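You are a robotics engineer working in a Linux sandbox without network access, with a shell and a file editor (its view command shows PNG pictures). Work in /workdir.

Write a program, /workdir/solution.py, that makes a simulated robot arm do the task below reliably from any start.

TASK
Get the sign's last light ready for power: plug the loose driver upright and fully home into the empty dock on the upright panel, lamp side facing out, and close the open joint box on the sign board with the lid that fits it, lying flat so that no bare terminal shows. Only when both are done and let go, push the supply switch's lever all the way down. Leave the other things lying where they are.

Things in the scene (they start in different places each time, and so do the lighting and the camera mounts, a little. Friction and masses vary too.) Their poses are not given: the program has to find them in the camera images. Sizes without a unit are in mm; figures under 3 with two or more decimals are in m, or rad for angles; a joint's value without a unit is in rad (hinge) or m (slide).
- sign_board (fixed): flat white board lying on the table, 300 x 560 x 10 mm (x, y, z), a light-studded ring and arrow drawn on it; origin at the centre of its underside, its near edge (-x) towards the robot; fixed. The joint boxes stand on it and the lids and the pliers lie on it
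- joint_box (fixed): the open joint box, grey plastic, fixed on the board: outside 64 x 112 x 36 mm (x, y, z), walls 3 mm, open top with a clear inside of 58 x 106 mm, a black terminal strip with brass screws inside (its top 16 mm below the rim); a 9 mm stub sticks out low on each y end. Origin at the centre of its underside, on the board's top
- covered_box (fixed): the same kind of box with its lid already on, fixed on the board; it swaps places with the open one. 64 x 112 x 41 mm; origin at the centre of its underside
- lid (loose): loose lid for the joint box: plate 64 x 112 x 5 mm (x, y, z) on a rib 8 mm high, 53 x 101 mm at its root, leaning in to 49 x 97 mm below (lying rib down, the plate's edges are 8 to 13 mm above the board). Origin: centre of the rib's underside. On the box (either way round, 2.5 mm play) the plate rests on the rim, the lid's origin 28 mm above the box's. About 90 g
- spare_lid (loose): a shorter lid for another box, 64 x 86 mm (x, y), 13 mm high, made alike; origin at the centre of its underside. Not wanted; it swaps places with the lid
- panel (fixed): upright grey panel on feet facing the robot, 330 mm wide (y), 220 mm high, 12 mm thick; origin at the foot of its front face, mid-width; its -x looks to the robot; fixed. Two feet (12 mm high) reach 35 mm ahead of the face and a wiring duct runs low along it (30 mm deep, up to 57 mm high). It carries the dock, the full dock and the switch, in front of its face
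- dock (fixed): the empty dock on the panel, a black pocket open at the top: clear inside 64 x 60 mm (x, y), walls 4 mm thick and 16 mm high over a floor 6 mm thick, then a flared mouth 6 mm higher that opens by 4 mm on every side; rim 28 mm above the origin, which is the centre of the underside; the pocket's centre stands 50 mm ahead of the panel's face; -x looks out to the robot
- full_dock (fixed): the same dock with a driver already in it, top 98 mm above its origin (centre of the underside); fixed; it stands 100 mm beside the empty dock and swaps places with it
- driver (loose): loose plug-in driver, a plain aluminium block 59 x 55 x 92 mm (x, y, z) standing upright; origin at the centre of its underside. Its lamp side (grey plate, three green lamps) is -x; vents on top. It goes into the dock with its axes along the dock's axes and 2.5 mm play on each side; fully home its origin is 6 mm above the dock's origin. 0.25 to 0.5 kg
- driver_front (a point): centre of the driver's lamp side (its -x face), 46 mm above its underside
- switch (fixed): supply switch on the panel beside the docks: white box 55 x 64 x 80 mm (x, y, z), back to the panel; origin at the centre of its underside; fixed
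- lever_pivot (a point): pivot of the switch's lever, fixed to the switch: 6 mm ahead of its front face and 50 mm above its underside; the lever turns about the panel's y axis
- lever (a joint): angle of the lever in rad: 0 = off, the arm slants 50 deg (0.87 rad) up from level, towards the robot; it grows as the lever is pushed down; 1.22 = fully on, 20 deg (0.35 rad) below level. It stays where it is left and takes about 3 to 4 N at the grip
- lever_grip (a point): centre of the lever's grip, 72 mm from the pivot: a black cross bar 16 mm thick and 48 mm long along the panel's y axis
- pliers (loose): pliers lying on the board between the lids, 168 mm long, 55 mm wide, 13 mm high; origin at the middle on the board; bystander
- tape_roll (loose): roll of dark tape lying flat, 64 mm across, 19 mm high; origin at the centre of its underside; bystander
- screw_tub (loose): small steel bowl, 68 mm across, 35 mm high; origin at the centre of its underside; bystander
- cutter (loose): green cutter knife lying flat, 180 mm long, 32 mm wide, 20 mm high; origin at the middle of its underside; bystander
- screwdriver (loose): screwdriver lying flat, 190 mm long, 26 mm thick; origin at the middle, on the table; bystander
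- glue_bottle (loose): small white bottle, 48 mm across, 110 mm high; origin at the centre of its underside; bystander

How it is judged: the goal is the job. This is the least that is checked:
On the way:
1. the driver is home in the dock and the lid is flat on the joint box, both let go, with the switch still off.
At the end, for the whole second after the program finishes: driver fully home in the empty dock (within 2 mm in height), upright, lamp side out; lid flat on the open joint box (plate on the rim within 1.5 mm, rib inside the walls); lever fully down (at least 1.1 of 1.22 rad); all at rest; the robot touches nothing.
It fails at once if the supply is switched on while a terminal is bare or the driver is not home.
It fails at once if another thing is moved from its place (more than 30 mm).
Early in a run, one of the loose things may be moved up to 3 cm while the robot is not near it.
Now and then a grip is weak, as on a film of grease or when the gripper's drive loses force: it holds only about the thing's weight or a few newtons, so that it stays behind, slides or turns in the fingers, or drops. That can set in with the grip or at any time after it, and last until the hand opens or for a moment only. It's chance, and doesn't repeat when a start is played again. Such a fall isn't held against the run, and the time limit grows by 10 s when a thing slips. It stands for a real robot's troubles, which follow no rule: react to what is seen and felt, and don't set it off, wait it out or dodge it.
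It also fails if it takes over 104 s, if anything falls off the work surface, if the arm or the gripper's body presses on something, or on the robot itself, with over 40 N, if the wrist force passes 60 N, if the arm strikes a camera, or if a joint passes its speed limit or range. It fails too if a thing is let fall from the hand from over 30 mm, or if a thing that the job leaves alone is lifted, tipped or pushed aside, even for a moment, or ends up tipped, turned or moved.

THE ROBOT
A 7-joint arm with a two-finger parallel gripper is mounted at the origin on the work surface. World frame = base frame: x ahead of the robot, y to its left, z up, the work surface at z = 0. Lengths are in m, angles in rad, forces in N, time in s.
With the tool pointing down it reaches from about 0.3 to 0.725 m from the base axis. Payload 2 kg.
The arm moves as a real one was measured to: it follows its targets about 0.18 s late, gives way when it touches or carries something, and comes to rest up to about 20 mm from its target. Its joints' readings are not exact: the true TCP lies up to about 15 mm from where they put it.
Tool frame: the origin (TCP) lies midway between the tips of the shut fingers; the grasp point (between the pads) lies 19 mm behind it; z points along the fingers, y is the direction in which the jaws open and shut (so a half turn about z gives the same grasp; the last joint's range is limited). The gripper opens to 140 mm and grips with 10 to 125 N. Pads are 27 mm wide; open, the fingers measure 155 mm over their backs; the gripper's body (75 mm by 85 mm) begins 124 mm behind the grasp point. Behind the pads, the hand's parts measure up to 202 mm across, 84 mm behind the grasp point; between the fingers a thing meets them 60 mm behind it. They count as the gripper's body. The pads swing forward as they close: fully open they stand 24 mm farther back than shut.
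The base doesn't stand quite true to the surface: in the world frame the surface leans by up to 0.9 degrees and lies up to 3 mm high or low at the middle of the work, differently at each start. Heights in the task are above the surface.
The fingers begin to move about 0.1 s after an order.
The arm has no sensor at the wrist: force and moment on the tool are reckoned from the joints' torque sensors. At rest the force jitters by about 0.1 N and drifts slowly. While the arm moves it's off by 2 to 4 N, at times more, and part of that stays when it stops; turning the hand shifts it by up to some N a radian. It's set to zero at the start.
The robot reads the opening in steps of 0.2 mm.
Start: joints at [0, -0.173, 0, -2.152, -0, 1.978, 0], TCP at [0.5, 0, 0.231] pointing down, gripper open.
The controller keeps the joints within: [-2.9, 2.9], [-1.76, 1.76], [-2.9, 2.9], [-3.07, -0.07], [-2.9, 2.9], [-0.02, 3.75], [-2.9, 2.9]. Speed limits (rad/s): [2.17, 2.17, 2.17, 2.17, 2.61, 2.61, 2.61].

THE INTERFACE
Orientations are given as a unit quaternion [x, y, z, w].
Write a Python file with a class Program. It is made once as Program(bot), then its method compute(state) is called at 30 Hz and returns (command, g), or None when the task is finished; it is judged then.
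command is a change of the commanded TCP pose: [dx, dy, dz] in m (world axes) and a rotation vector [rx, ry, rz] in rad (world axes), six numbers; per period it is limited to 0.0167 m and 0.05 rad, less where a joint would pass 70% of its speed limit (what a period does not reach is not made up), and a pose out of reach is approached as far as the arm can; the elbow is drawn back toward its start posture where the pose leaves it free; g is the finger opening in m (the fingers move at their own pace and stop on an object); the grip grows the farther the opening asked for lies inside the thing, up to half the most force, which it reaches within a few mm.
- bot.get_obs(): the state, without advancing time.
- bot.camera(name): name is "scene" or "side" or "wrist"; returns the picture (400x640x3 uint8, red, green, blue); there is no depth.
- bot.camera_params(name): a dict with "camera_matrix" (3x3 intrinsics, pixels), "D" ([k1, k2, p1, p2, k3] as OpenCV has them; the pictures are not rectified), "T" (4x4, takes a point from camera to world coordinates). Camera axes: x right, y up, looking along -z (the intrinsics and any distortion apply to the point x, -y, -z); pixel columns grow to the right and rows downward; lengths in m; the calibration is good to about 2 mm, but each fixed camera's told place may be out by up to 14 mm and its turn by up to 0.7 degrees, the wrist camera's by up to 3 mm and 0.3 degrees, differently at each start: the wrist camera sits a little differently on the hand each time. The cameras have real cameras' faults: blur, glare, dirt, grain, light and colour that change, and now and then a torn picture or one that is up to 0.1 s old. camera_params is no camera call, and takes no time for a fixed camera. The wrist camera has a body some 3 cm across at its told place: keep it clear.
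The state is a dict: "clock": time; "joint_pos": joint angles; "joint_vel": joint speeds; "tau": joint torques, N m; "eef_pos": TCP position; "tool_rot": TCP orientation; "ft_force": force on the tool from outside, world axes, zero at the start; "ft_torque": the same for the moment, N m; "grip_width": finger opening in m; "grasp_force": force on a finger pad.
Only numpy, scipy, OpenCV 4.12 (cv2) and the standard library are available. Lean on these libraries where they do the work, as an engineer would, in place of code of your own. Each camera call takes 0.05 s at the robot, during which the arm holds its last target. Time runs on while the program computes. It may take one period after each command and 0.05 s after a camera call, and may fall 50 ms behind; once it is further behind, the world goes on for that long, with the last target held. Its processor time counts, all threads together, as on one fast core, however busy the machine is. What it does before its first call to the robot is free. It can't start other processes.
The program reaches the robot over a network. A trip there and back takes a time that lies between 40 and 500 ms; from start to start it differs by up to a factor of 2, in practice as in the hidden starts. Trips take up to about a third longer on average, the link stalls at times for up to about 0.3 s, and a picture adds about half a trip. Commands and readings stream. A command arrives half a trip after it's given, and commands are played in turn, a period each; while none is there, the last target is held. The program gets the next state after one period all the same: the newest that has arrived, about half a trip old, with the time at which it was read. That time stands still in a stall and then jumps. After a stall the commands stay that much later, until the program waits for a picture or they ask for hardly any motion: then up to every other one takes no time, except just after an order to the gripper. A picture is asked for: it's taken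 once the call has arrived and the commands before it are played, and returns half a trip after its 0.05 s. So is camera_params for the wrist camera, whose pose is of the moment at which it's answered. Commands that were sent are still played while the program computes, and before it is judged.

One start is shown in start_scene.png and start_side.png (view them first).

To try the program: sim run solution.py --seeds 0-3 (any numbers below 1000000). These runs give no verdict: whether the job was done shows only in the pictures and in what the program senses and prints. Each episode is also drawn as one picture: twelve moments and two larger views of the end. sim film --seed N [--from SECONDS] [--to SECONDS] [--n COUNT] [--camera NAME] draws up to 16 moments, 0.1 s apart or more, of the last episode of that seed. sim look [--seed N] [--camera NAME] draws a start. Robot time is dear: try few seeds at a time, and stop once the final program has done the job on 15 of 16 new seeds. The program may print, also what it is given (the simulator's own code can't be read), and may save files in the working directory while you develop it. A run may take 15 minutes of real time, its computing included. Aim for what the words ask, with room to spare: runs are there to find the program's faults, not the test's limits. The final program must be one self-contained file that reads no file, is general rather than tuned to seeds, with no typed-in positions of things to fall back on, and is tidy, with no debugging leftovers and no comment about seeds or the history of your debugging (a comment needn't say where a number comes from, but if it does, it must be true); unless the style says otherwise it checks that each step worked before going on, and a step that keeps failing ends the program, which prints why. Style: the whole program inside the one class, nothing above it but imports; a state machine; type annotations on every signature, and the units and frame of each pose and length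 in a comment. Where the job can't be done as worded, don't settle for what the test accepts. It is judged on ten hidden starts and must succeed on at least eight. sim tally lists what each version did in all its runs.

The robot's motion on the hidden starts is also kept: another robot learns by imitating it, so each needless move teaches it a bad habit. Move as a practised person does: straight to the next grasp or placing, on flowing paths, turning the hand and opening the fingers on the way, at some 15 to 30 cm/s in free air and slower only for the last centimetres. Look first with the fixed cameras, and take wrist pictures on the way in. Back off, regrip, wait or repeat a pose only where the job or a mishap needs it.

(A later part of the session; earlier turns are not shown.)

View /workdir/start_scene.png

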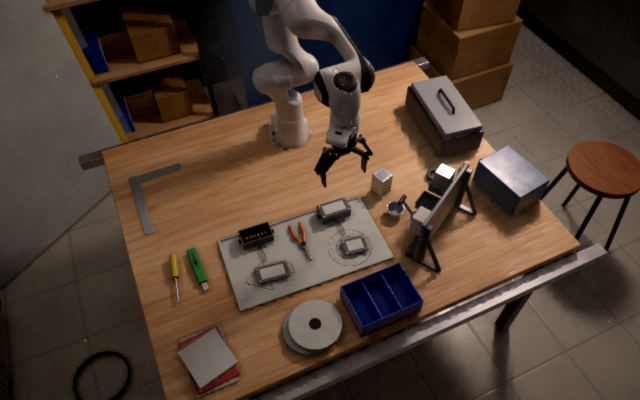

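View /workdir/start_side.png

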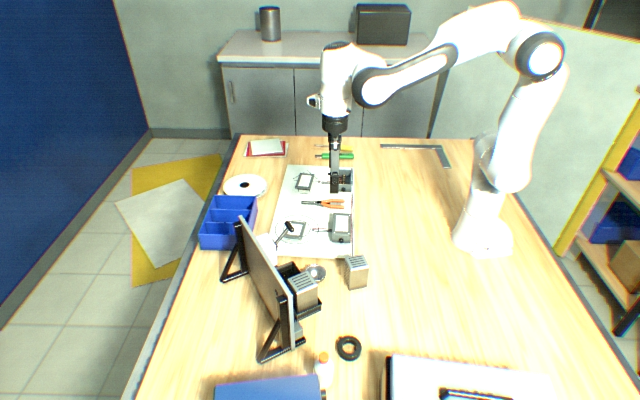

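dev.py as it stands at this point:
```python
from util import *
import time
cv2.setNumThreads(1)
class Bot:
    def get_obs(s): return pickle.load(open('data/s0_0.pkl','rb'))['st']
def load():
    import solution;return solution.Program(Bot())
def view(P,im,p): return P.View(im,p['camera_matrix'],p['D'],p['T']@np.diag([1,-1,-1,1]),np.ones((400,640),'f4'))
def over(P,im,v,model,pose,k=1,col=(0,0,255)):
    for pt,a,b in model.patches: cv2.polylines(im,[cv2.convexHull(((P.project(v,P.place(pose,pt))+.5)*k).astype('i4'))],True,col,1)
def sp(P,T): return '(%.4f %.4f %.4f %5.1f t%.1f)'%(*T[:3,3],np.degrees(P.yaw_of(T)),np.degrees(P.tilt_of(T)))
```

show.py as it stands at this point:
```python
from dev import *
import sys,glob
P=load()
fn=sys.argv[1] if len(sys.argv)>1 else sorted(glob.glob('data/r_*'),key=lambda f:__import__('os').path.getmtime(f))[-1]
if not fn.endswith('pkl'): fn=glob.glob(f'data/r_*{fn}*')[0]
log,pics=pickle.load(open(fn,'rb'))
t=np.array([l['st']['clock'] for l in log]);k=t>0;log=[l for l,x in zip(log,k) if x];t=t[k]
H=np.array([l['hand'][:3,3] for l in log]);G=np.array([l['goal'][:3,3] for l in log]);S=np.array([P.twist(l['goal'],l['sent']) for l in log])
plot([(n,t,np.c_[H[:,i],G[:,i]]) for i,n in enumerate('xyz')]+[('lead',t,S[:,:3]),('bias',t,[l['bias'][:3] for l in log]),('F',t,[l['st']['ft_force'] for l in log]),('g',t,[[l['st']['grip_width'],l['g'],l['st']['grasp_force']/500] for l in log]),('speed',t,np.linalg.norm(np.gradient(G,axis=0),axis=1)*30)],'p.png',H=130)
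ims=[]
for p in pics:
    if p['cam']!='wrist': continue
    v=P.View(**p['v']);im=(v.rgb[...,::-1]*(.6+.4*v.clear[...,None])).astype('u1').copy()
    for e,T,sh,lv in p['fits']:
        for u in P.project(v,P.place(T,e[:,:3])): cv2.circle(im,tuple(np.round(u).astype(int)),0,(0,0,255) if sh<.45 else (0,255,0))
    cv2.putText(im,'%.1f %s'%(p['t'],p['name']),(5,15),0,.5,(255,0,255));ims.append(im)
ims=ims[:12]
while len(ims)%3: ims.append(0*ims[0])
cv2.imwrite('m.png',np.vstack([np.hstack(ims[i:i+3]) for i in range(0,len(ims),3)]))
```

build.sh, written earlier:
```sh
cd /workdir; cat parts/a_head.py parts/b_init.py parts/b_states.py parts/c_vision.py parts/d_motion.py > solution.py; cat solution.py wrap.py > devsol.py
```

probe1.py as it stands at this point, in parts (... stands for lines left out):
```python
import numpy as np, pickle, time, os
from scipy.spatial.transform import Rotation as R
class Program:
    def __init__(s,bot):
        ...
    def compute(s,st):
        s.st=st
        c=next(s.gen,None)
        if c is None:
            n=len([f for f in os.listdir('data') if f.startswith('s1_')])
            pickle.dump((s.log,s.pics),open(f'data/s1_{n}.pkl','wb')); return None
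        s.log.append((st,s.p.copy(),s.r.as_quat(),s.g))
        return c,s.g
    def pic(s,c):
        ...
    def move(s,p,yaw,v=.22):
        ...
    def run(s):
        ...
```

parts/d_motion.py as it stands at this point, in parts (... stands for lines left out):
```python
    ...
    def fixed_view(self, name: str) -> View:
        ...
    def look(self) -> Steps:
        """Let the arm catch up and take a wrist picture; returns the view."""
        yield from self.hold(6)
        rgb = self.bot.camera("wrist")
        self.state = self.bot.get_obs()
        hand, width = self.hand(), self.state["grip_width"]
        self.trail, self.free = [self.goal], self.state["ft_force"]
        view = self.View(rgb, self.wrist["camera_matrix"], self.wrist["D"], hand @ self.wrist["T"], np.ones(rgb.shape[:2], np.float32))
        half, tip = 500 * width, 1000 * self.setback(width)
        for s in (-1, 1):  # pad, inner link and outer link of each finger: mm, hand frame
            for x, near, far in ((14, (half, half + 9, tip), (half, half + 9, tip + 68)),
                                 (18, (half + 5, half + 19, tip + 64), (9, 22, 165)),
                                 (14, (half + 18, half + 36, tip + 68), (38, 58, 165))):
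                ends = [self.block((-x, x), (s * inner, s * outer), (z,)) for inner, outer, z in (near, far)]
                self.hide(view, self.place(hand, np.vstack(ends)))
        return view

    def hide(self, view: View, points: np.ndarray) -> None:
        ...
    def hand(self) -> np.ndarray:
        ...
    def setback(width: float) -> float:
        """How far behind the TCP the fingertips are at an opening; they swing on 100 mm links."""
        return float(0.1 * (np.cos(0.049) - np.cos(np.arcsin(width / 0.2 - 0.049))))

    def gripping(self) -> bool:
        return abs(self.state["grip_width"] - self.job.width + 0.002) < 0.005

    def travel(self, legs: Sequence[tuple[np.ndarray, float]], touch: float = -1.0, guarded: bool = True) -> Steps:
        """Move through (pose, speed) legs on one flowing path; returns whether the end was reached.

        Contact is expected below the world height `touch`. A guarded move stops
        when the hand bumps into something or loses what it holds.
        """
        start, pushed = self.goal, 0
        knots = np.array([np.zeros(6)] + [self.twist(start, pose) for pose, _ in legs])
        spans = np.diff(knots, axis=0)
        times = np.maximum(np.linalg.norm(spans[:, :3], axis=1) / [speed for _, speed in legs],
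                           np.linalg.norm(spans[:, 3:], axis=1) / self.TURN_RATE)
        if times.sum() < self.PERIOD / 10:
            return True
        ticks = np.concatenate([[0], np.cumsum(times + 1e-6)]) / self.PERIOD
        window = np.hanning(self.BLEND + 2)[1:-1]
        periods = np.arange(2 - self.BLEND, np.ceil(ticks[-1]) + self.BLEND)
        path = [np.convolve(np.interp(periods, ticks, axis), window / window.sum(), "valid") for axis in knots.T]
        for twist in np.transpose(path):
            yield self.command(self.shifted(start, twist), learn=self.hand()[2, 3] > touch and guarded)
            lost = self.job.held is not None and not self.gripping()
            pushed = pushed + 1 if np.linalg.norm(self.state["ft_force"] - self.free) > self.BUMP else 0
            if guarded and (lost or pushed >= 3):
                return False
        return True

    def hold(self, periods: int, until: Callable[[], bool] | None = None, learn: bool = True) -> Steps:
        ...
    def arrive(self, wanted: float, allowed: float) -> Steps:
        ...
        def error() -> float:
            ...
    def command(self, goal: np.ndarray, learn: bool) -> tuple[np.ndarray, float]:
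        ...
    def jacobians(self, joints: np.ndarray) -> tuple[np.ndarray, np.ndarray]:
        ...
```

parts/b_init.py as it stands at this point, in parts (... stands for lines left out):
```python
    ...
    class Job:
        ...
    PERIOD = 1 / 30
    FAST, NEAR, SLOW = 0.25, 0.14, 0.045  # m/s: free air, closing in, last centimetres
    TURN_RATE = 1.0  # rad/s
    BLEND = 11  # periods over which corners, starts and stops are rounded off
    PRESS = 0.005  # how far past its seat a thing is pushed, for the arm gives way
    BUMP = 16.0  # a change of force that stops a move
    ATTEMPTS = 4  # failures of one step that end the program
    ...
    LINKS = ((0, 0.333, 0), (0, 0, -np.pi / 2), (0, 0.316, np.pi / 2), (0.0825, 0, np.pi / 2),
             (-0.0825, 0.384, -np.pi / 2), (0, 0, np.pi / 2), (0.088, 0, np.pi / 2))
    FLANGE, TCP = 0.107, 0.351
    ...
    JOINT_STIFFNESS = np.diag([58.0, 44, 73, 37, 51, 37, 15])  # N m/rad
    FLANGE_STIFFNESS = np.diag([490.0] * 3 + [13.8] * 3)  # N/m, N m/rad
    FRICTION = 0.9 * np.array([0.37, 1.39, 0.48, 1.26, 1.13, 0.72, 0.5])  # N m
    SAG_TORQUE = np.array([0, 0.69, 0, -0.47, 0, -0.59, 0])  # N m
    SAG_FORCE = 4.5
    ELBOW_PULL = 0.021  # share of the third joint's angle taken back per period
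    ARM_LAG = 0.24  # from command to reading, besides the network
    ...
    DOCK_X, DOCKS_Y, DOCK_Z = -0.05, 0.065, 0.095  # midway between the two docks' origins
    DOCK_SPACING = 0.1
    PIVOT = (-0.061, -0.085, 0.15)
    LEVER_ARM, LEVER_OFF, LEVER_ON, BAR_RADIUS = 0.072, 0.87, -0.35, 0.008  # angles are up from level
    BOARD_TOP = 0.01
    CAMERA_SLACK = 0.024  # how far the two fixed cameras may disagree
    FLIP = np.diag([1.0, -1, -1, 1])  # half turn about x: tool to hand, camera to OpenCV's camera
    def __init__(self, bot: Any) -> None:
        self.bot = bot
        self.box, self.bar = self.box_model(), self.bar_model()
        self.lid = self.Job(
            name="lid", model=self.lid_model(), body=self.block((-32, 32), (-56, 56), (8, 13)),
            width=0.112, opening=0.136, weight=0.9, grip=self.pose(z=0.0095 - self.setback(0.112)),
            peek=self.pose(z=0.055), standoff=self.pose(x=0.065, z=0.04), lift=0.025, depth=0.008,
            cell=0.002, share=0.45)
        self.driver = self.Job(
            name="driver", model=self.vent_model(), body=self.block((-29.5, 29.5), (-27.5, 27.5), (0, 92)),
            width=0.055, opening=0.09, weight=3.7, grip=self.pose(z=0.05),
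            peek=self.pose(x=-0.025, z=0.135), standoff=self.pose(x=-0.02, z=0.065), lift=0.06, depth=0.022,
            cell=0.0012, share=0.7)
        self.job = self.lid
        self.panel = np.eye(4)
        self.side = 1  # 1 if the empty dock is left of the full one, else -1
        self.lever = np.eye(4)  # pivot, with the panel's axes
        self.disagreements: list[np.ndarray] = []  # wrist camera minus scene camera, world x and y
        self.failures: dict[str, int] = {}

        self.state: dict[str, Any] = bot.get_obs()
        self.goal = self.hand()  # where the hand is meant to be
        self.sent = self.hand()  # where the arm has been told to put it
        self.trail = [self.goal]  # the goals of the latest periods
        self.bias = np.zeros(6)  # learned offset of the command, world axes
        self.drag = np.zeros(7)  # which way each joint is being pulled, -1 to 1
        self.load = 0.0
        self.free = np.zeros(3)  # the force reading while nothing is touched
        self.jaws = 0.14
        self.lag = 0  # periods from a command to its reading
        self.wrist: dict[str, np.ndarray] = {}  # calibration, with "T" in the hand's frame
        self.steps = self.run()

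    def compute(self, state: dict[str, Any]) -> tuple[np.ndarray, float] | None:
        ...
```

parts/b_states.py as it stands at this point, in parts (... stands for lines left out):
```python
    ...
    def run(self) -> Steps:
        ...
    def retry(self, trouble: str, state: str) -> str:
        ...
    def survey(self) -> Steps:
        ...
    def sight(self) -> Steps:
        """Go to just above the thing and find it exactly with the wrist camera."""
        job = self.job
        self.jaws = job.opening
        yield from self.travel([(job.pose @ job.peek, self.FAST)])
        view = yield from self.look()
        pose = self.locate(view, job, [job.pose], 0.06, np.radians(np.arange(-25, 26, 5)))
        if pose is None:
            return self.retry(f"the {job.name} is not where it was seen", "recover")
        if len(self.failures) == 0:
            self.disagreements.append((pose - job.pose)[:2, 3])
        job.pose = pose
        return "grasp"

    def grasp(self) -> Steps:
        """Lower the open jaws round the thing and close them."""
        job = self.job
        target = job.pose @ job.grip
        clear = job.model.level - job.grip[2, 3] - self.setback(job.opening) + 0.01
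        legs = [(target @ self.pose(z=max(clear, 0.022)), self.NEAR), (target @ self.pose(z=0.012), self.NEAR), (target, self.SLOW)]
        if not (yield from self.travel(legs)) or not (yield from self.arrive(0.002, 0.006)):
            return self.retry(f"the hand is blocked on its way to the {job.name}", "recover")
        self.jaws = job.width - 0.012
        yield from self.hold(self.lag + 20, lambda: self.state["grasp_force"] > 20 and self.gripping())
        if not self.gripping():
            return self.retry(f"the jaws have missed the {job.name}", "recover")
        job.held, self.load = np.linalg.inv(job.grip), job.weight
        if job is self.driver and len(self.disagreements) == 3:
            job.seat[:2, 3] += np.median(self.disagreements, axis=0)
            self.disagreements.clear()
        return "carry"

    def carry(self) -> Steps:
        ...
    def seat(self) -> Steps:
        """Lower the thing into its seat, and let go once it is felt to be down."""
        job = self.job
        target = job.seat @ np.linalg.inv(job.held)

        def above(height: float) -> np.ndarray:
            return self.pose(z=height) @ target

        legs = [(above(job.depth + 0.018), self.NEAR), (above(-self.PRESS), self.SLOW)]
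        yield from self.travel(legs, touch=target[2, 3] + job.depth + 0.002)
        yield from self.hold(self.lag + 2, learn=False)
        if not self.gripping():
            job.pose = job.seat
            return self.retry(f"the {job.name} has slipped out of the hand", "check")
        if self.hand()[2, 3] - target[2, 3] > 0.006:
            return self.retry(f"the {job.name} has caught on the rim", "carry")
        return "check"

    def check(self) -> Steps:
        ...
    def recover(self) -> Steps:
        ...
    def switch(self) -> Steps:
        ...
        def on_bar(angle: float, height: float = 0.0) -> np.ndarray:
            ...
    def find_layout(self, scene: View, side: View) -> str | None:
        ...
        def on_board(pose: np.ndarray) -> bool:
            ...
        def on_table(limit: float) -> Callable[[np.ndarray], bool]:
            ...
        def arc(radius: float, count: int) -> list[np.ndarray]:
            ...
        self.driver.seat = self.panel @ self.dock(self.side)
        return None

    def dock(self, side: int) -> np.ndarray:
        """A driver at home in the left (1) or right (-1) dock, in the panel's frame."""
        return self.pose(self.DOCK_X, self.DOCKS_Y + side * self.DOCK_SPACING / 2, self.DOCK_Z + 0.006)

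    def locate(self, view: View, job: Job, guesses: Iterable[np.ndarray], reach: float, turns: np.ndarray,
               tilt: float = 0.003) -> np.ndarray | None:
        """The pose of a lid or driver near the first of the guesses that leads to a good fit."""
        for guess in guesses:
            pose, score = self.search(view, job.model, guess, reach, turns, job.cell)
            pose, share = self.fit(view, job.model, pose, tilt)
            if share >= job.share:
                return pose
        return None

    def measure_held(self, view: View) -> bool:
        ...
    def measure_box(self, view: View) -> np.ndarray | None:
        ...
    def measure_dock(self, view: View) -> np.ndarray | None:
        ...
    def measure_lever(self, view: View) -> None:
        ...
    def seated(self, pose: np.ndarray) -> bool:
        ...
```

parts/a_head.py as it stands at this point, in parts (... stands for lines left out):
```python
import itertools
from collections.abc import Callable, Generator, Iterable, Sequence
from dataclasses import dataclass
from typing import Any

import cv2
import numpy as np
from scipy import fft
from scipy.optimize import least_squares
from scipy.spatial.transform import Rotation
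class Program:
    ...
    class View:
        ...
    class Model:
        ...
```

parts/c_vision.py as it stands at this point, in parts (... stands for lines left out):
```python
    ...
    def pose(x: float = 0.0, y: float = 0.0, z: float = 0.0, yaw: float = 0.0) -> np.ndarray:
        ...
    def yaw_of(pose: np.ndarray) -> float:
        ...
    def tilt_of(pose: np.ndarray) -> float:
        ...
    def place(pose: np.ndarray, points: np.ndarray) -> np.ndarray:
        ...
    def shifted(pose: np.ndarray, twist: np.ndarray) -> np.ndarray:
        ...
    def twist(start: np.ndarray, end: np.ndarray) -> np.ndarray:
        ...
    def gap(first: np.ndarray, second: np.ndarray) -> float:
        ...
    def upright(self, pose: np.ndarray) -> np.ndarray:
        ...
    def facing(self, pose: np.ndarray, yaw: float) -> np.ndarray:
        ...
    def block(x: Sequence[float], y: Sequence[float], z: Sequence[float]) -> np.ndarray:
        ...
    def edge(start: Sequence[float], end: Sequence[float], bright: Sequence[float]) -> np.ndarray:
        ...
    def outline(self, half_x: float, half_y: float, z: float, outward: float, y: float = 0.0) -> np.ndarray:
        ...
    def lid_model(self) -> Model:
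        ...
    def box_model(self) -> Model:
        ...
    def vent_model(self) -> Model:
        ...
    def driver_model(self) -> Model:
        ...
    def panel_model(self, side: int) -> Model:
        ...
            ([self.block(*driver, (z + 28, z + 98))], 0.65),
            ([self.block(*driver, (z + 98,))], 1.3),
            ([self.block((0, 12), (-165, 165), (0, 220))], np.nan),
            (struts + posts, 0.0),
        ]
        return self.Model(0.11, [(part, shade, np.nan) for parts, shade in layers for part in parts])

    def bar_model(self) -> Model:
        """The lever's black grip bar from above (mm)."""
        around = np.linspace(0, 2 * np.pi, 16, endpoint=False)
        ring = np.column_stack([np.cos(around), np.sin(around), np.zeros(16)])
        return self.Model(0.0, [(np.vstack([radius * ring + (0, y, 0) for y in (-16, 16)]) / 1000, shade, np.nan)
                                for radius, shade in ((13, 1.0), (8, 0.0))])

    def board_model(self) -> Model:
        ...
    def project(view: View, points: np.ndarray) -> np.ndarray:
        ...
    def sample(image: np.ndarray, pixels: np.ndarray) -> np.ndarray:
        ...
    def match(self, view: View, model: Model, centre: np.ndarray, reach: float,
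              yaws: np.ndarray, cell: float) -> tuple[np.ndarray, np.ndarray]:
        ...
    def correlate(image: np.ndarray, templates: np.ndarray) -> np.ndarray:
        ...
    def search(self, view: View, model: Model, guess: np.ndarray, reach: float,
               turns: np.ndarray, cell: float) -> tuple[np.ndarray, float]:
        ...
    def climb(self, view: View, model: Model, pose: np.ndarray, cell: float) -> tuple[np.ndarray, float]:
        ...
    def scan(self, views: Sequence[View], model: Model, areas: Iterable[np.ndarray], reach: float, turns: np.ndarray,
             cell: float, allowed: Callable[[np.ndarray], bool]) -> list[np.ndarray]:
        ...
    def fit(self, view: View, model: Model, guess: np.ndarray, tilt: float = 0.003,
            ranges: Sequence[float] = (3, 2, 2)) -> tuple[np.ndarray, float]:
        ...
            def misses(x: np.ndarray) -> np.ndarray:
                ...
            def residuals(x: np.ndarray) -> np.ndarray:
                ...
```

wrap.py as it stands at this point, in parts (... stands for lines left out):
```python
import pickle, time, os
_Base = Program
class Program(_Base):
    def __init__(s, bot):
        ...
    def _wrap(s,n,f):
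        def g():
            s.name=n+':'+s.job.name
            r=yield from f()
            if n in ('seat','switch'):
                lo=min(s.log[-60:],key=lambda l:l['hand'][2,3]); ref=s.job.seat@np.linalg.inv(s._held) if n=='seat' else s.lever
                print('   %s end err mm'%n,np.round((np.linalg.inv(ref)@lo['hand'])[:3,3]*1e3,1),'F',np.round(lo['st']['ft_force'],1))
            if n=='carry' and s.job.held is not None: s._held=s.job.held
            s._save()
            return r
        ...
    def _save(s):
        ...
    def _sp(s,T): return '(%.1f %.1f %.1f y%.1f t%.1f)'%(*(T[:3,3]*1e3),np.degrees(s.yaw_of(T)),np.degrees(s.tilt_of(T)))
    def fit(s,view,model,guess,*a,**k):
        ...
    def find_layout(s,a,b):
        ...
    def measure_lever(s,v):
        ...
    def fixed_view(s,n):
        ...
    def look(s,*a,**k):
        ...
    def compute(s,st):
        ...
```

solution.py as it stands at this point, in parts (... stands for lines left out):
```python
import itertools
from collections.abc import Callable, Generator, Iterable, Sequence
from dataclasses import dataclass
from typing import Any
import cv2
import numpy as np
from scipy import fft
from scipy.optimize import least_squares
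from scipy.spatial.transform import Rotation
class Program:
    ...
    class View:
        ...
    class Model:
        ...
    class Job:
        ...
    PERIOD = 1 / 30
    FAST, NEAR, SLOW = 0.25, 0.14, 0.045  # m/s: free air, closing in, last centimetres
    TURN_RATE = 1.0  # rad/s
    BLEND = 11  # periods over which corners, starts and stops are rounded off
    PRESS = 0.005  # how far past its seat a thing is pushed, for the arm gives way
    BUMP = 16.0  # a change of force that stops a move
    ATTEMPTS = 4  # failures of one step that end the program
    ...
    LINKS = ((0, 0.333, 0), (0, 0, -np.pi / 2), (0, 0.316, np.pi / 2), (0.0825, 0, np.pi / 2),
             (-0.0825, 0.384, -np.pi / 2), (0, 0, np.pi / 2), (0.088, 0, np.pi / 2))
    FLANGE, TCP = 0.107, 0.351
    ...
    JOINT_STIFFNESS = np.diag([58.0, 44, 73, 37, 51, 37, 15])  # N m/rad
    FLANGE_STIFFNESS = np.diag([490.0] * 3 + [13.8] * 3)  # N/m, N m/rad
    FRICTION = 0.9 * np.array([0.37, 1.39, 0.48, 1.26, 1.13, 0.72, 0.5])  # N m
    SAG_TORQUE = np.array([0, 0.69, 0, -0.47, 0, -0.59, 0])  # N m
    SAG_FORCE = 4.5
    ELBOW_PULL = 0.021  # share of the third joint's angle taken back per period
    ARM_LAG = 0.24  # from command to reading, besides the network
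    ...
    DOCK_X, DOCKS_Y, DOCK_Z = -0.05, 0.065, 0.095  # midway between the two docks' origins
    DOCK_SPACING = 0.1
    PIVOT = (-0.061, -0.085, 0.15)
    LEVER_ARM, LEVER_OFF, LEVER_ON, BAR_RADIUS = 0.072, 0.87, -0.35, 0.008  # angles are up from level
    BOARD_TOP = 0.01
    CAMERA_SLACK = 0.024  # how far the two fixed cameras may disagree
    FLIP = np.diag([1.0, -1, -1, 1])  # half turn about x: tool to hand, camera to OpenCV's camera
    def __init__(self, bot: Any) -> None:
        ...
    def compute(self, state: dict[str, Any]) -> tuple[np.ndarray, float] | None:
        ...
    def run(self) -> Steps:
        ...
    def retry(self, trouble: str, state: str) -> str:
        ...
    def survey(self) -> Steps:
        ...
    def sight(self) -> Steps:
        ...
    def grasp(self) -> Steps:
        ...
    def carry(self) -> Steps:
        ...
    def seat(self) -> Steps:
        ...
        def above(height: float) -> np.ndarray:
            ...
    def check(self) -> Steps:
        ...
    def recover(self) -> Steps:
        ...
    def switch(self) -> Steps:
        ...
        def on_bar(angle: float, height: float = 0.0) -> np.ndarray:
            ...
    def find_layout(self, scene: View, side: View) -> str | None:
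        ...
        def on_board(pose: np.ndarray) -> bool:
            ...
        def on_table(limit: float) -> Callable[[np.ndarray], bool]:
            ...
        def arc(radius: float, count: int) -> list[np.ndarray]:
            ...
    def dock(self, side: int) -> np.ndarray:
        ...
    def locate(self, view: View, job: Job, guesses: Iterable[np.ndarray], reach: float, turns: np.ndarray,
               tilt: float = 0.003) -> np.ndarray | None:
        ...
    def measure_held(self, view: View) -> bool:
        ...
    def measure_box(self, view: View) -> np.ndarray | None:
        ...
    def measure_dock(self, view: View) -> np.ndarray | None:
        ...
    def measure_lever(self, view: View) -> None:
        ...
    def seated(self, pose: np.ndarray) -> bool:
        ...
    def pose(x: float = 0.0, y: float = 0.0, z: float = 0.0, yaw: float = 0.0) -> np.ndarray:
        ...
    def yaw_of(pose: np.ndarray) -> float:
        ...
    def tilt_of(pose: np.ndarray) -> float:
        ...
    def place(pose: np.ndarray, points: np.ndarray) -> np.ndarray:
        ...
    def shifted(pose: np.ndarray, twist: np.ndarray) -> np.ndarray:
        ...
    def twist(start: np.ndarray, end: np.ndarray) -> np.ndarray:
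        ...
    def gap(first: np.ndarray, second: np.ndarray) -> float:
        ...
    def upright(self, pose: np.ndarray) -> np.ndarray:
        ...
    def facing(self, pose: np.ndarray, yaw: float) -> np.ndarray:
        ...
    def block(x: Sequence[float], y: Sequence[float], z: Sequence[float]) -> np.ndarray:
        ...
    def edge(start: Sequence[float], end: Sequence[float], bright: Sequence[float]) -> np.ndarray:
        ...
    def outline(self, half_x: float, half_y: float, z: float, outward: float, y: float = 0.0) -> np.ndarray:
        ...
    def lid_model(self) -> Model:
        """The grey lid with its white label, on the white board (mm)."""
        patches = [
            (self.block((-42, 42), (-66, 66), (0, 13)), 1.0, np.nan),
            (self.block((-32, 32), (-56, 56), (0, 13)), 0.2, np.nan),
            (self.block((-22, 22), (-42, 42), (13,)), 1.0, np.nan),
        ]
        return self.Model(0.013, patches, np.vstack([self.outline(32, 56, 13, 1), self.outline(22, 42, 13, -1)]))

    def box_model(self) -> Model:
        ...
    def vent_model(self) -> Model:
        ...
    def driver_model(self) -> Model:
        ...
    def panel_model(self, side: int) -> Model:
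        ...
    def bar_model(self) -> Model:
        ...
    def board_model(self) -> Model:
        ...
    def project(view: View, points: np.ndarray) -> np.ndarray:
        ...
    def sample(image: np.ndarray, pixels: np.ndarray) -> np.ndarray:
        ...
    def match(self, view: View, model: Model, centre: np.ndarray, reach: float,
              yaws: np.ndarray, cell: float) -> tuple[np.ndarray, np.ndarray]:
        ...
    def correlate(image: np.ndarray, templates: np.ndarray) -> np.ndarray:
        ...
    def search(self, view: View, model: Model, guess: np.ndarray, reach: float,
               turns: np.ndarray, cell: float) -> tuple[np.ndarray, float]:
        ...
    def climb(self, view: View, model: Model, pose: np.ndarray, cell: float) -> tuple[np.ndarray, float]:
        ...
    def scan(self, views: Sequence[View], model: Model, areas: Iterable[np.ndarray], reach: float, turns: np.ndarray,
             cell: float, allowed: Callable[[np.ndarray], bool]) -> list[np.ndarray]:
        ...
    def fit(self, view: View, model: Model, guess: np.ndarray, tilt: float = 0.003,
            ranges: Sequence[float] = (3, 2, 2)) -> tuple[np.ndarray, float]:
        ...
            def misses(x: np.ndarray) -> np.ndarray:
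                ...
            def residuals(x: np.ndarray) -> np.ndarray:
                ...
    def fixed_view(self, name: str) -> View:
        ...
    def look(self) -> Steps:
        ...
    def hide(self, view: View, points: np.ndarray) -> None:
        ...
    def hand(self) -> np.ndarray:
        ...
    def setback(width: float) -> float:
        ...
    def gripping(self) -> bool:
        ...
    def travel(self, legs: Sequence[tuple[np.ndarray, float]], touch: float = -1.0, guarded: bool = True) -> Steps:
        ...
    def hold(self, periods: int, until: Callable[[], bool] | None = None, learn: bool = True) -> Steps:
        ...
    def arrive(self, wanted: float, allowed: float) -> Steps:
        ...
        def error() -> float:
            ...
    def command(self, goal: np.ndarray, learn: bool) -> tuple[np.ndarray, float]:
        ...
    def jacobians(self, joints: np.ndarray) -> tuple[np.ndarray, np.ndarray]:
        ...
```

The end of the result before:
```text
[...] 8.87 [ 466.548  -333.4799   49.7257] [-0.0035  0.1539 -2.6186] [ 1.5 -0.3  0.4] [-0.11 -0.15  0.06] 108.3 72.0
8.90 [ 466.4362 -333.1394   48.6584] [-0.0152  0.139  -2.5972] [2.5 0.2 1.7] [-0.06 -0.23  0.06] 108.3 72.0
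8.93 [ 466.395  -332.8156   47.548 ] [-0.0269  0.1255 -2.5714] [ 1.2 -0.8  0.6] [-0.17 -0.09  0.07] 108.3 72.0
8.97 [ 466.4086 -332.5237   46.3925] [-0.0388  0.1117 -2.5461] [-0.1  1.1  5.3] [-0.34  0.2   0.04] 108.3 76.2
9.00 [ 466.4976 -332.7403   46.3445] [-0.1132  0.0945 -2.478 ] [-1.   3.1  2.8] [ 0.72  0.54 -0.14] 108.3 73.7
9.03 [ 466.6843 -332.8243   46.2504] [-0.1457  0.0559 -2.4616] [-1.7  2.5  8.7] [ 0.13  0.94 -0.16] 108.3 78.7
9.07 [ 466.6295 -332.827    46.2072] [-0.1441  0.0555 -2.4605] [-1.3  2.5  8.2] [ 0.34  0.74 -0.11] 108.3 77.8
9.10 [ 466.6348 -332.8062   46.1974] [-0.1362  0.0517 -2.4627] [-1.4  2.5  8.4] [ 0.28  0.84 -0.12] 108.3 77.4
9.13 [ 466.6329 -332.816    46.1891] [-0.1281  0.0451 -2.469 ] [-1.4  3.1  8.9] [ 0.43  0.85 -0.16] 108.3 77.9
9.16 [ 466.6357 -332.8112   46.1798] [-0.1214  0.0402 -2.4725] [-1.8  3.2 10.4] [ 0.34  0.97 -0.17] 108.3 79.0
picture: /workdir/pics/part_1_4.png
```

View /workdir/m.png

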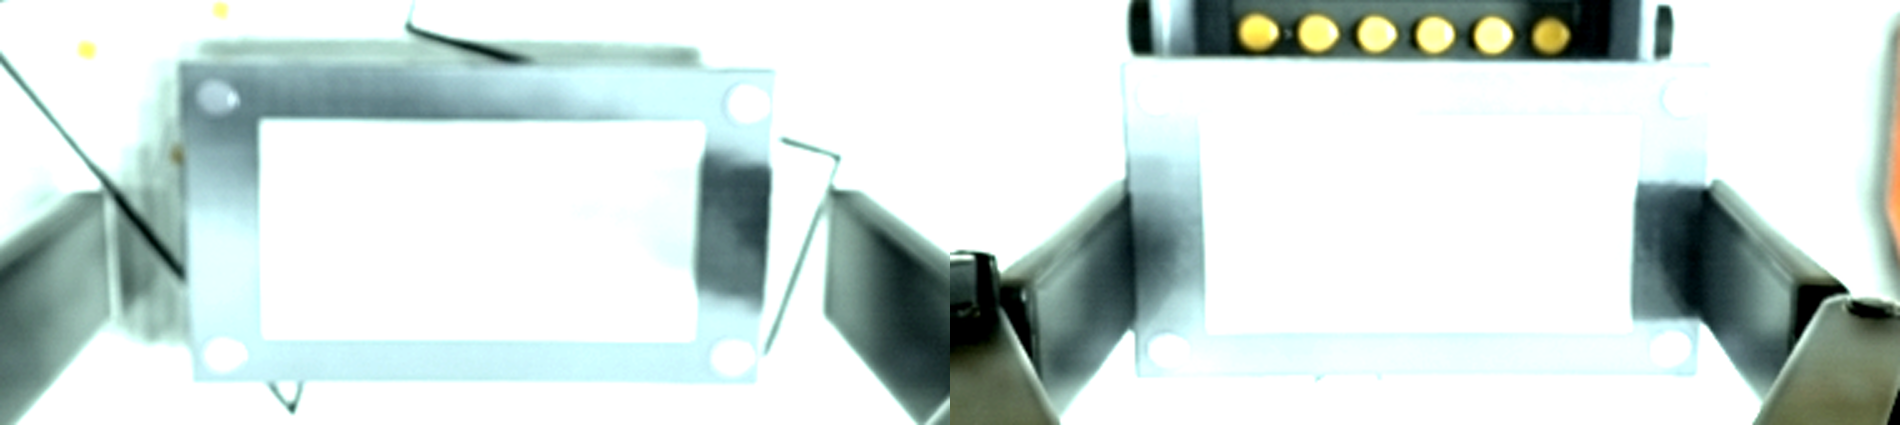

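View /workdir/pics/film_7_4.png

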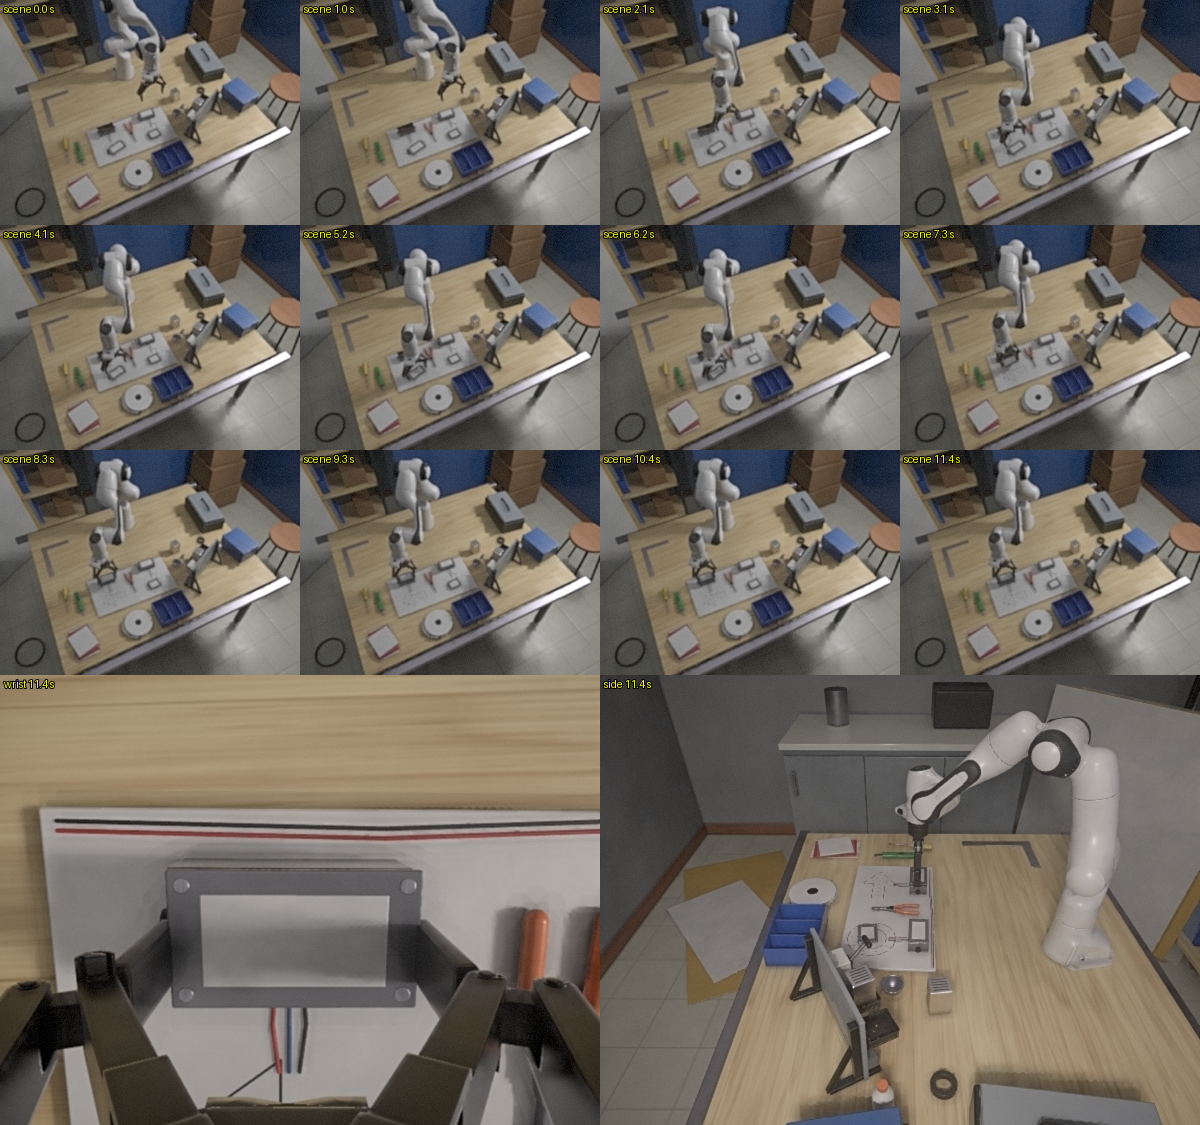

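```bash
cd /workdir; cat > t7.py <<'E'
from dev import *
P=load()
def fm(w):
    h,t=500*w,1000*P.setback(w);E=[]
    for s in (-1,1):
        E+=[P.edge((-11,s*h,t),(11,s*h,t),(0,-s,0))]*2+[P.edge((-13.5,s*(h+1),t),(-13.5,s*(h+6.5),t),(-1,0,0))]*3+[P.edge((13.5,s*h,t+3),(13.5,s*h,t+35),(1,0,0))]
    return P.Model(t/1000,[],np.vstack(E))
for n in range(3):
    log,pics=pickle.load(open(f'data/s1_{n}.pkl','rb'))
    for p in [p for p in pics if p['cam']=='wrist']:
        w=p['st']['grip_width']
        if w<.09: continue
        v=view(P,p['im'],dict(wp(p['st']),T=P.FLIP@MOUNT));T,sh=P.fit(v,fm(w),np.eye(4),ranges=(7,4,2));print(n,round(w,3),(T[:3,3]*1e3).round(1),round(np.degrees(P.yaw_of(T)),1),round(sh,2))
E
python3 t7.py
```

```text
0 0.14 [-2.6 -0.4  0.4] -0.4 0.81
0 0.1 [-2.6 -0.6  1.9] -0.1 0.65
0 0.1 [-2.5 -0.9  2.2] 0.2 0.73
0 0.14 [-2.7 -0.4 -0.4] -0.4 0.81
0 0.112 [-2.6 -0.6  1.8] -0.2 0.65
0 0.112 [-2.6 -0.6  0.1] -0.2 0.74
0 0.14 [-2.5 -0.6  0.9] -0.1 0.65
1 0.14 [-1.3 -1.2 -1.4] 0.0 0.69
1 0.1 [-1.  -1.5 -0.4] 0.2 0.66
1 0.1 [-1.  -1.6  0.9] 0.3 0.5
1 0.14 [-1.1 -1.2 -1.5] -0.0 0.82
1 0.112 [-0.9 -1.4  0.6] 0.1 0.65
1 0.112 [-1.  -1.4  0.9] 0.1 0.65
1 0.14 [-1.1 -1.4 -1.9] 0.2 0.79
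2 0.14 [-0.4 -0.4  2.6] 0.1 0.63
2 0.1 [-0.3 -0.6  3.5] 0.1 0.82
2 0.1 [-1.  -0.7  5. ] 1.0 0.47
2 0.14 [  1.5   2.2 -10.1] -2.1 0.39
2 0.112 [-1.  -0.6  4.1] 1.0 0.47
2 0.112 [-0.3 -0.6  1.4] 0.3 0.56
2 0.14 [-0.4 -0.6  2. ] 0.3 0.56
```

```bash
cd /workdir; python3 - <<'E'
def sub(f,*pairs):
    s=open(f).read()
    for a,b in pairs:
        assert a in s,a
        s=s.replace(a,b)
    open(f,'w').write(s)
sub('parts/d_motion.py',
('''        yield from self.hold(6)
        rgb = self.bot.camera("wrist")
        self.state = self.bot.get_obs()
''','''        yield from self.hold(8, learn=False)
        for _ in range(3):
            rgb = self.bot.camera("wrist")
            self.state = self.bot.get_obs()
            if np.linalg.norm(self.jacobians(self.state["joint_pos"])[0][:3] @ self.state["joint_vel"]) < 0.012:
                break
'''),
('''            pushed = pushed + 1 if np.linalg.norm(self.state["ft_force"] - self.free) > self.BUMP else 0''','''            pushed = pushed + 1 if self.contact() > limit else 0'''),
("start, pushed = self.goal, 0","start, pushed, limit = self.goal, 0, max(self.BUMP, self.contact() + 8)"),
("        if learn:\n","        if learn and self.contact() < 8:\n"),
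("    def travel(",'''    def contact(self) -> float:
        """The force on the hand, counted from the last time it hung free."""
        return float(np.linalg.norm(self.state["ft_force"] - self.free))

    def travel('''))
sub('parts/b_init.py',("z=0.0095 - self.setback(0.112)","z=-0.001"))
sub('parts/b_states.py',
('''        self.jaws = job.width - 0.012
''','''        for self.jaws in np.arange(job.opening, job.width - 0.013, -0.004):  # gently
            yield self.command(self.goal, learn=False)
'''),
("and self.gripping())","and self.gripping(), learn=False)"),
("target[2, 3] > 0.006","target[2, 3] > 0.011"),
('''        pose = self.locate(view, job, [job.pose], 0.06''','''        if not self.aligned:
            self.align_camera(view)
        pose = self.locate(view, job, [job.pose], 0.06'''),
("    def locate(",'''    def align_camera(self, view: View) -> None:
        """Correct the wrist camera's place on the hand, also in this view, by where it sees the fingertips."""
        hand = self.hand()
        bare = replace(view, clear=np.ones_like(view.clear))
        seen, share = self.fit(bare, self.finger_model(self.state["grip_width"]), hand, ranges=(7, 4, 2))
        offset = (np.linalg.inv(hand) @ seen)[:3, 3]
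        if share > 0.55 and np.abs(offset).max() < 0.005:
            self.wrist["T"][:3, 3] -= offset
            view.pose, self.aligned = hand @ self.wrist["T"], True

    def locate('''))
sub('parts/b_init.py',("        self.steps =","        self.aligned = False  # whether \"T\" has been checked against the fingertips\n        self.steps ="))
sub('parts/a_head.py',("import dataclass","import dataclass, replace"))
sub('parts/c_vision.py',("    def bar_model(",'''    def finger_model(self, width: float) -> Model:
        """The dark fingertips at an opening, against a bright ground (mm, hand frame)."""
        half, tip = 500 * width, 1000 * self.setback(width)
        edges = []
        for s in (-1, 1):
            edges += 2 * [self.edge((-11, s * half, tip), (11, s * half, tip), (0, -s, 0))]
            edges += 3 * [self.edge((-13.5, s * (half + 1), tip), (-13.5, s * (half + 6.5), tip), (-1, 0, 0))]
            edges.append(self.edge((13.5, s * half, tip + 3), (13.5, s * half, tip + 35), (1, 0, 0)))
        return self.Model(tip / 1000, [], np.vstack(edges))

    def bar_model('''))
open('ed.py','w').write('''def sub(f,*pairs):
    f='/workdir/parts/'+f+'.py' if '.' not in f else f
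    s=open(f).read()
    for a,b in pairs:
        assert a in s,a
        s=s.replace(a,b)
    open(f,'w').write(s)
def between(f,a,b,new):
    f='/workdir/parts/'+f+'.py';s=open(f).read();i=s.index(a);j=s.index(b,i);open(f,'w').write(s[:i]+new+s[j:])
''')
sub('wrap.py',("            if n=='carry' and","            if n=='grasp': print('   close Fz max %.1f w %.1f err'%(max(l['st']['ft_force'][2] for l in s.log[-25:])-s.free[2],s.state['grip_width']*1e3),np.round(s.twist(s.goal,s.hand())[:3]*1e3,1))\n            if n=='carry' and"))
E
sh build.sh; sim run devsol.py --seeds 4; python3 show.py
```

View /workdir/p.png

View /workdir/m.png

```text
seed 4: ran (12.68 s, 0.23 s of it while the program computed)
  peaks (forces smoothed over 0.04 s; joint_speed as a share of its limit): {'wrist_N': 10.19, 'joint_speed': 0.37}
  printed:
    LOG data/r_219599379.pkl
    lag 10 lid (592.0 -317.0 10.0 y15.0 t0.0) box (432.0 -329.0 38.0 y-2.0 t0.0) drv (376.6 242.6 0.0 y12.0 t0.0) dock (556.0 375.5 101.0 y27.3 t0.0) 1
      3.1 sight:lid fit n62 (594.8 -319.1 63.4 y14.9 t0.5) sh 0.76 inhand (-1.1 -1.5 -1.4 y0.2 t0.0)
      3.1 sight:lid fit n182 (622.2 -321.9 12.3 y13.8 t0.1) sh 0.63 inhand (24.4 -10.7 -52.8 y-0.9 t0.5)
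       close Fz max 0.8 w 109.9 err [ 2.1 -1.3  1.8]
      7.6 carry:lid fit n182 (492.6 -331.3 81.9 y-2.7 t2.6) sh 0.76 inhand (-3.6 0.0 3.3 y-0.4 t2.7)
      7.6 carry:lid fit n252 (461.4 -334.9 19.9 y-2.9 t0.0) sh 0.88 inhand (-34.5 -5.4 -58.7 y-0.7 t0.5)
       seat end err mm [0.4 1.3 1.6] F [-1.4  3.8 19.9]
     10.8 check:lid fit n182 (460.3 -335.7 46.0 y-3.7 t3.9) sh 0.72 inhand (-3.6 -1.5 -61.2 y-0.9 t4.1)
     11.2 check:lid fit n182 (460.7 -335.7 45.6 y-3.6 t3.6) sh 0.73 inhand (-3.2 -1.5 -61.5 y-0.8 t3.9)
    11.2 s: the lid does not lie in its seat (1 of 4)
    Gave up.
seed 4 drawn, picture: /workdir/pics/film_8_4.png
1 run
```

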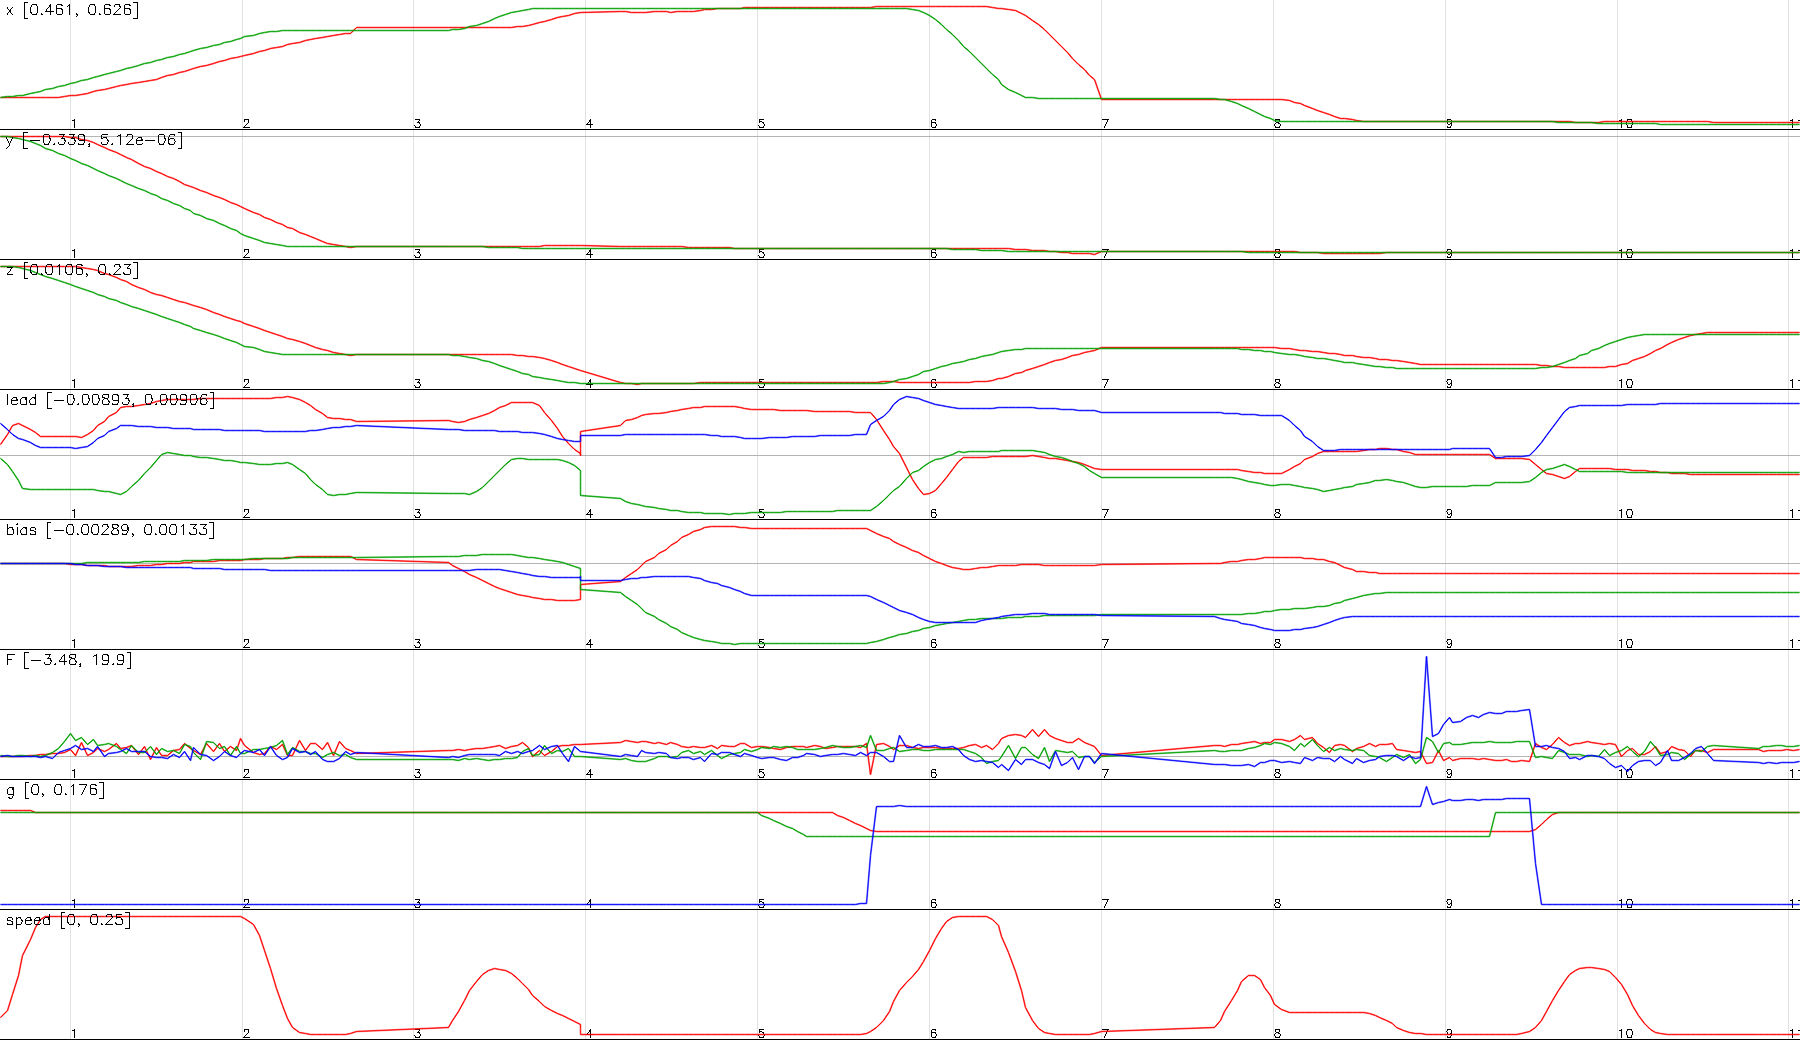

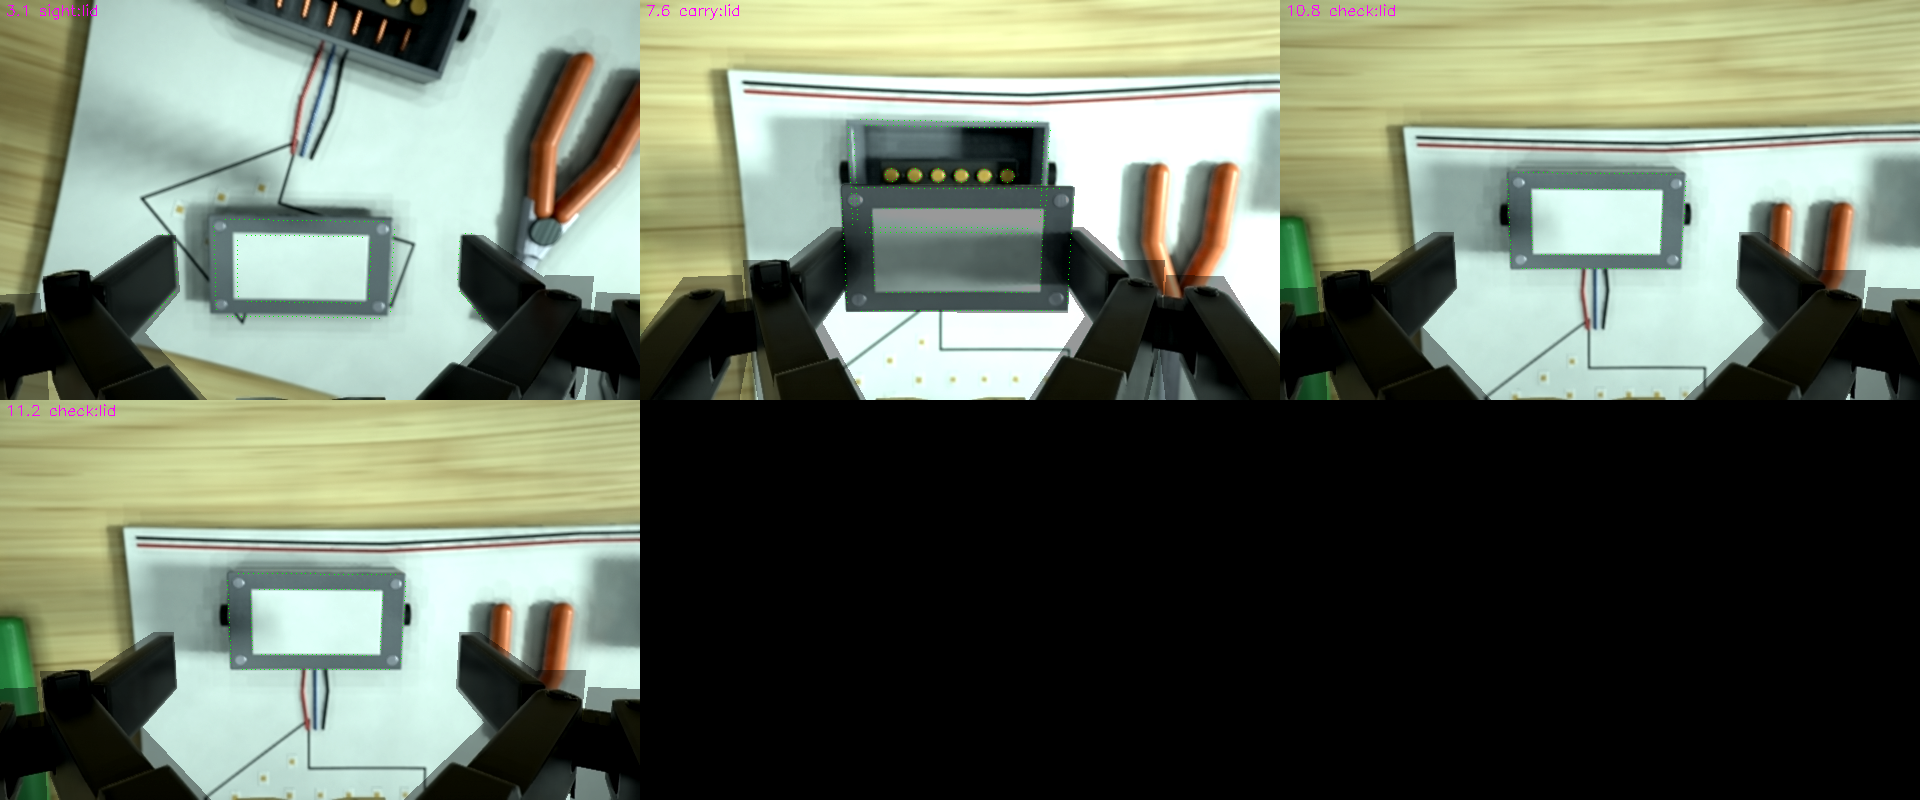

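```bash
cd /workdir; python3 - <<'E'
from ed import *
sub('c_vision',("        return self.Model(0.013, patches, np.vstack([self.outline(32, 56, 13, 1), self.outline(22, 42, 13, -1)]))",
"""        rim = self.outline(32, 56, 13, 1)
        rim = rim[rim[:, 3] >= 0]  # towards the wrist camera the plate's side shows and blurs its edge
        return self.Model(0.013, patches, np.vstack([rim, self.outline(22, 42, 13, -1)]))"""))
E
sh build.sh; cat > t8.py <<'E'
from dev import *
import glob
P=load();m=P.lid.model
lab=P.Model(m.level,[],P.outline(22,42,13,-1))
for f in sorted(glob.glob('data/r_*')):
    log,pics=pickle.load(open(f,'rb'))
    for p in pics:
        for e,T,sh,lv in p['fits']:
            if lv==.013:
                v=P.View(**p['v']);v.clear=np.ones_like(v.clear);o=p['name']
                for mm in (m,lab):
                    T2,sh=P.fit(v,mm,P.upright(T),.1);o+='  %s %s %.2f'%((T2[:3,3]*1e3).round(1),np.degrees(T2[:2,2]).round(1),sh)
                print(o)
E
python3 t8.py
```

```text
sight:lid  [ 622.9 -323.    16.2] [1.9 1.9] 0.86  [ 622.5 -323.    17.2] [1.8 2. ] 1.00
sight:lid  [ 622.7 -323.1   16. ] [1.9 1.9] 0.86  [ 622.3 -323.1   17.1] [1.7 2.1] 1.00
sight:lid  [ 619.9 -324.3   14.9] [1.9 1.6] 0.84  [ 619.6 -324.3   15.7] [1.9 1.8] 1.00
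grasp:lid  [ 619.2 -323.3   15.8] [2.  1.5] 0.84  [ 619.1 -323.3   16.3] [1.4 1.9] 1.00
carry:lid  [ 489.9 -332.7   81.1] [2.5 0.5] 0.85  [ 490.1 -332.7   80.6] [2.2 0.5] 1.00
sight:lid  [ 619.8 -324.7   15. ] [2.  1.7] 0.84  [ 619.6 -324.7   15.7] [1.9 2. ] 0.96
carry:lid  [ 492.4 -331.3   82.2] [2.7 1. ] 0.89  [ 492.6 -331.2   81.8] [2.3 0.6] 1.00
check:lid  [ 460.3 -335.7   45.9] [3.4 2.2] 0.87  [ 460.6 -335.5   45. ] [3.  0.8] 1.00
check:lid  [ 461.  -335.6   44.7] [2.6 1. ] 0.84  [ 460.9 -335.5   45.1] [2.6 0.8] 1.00
```

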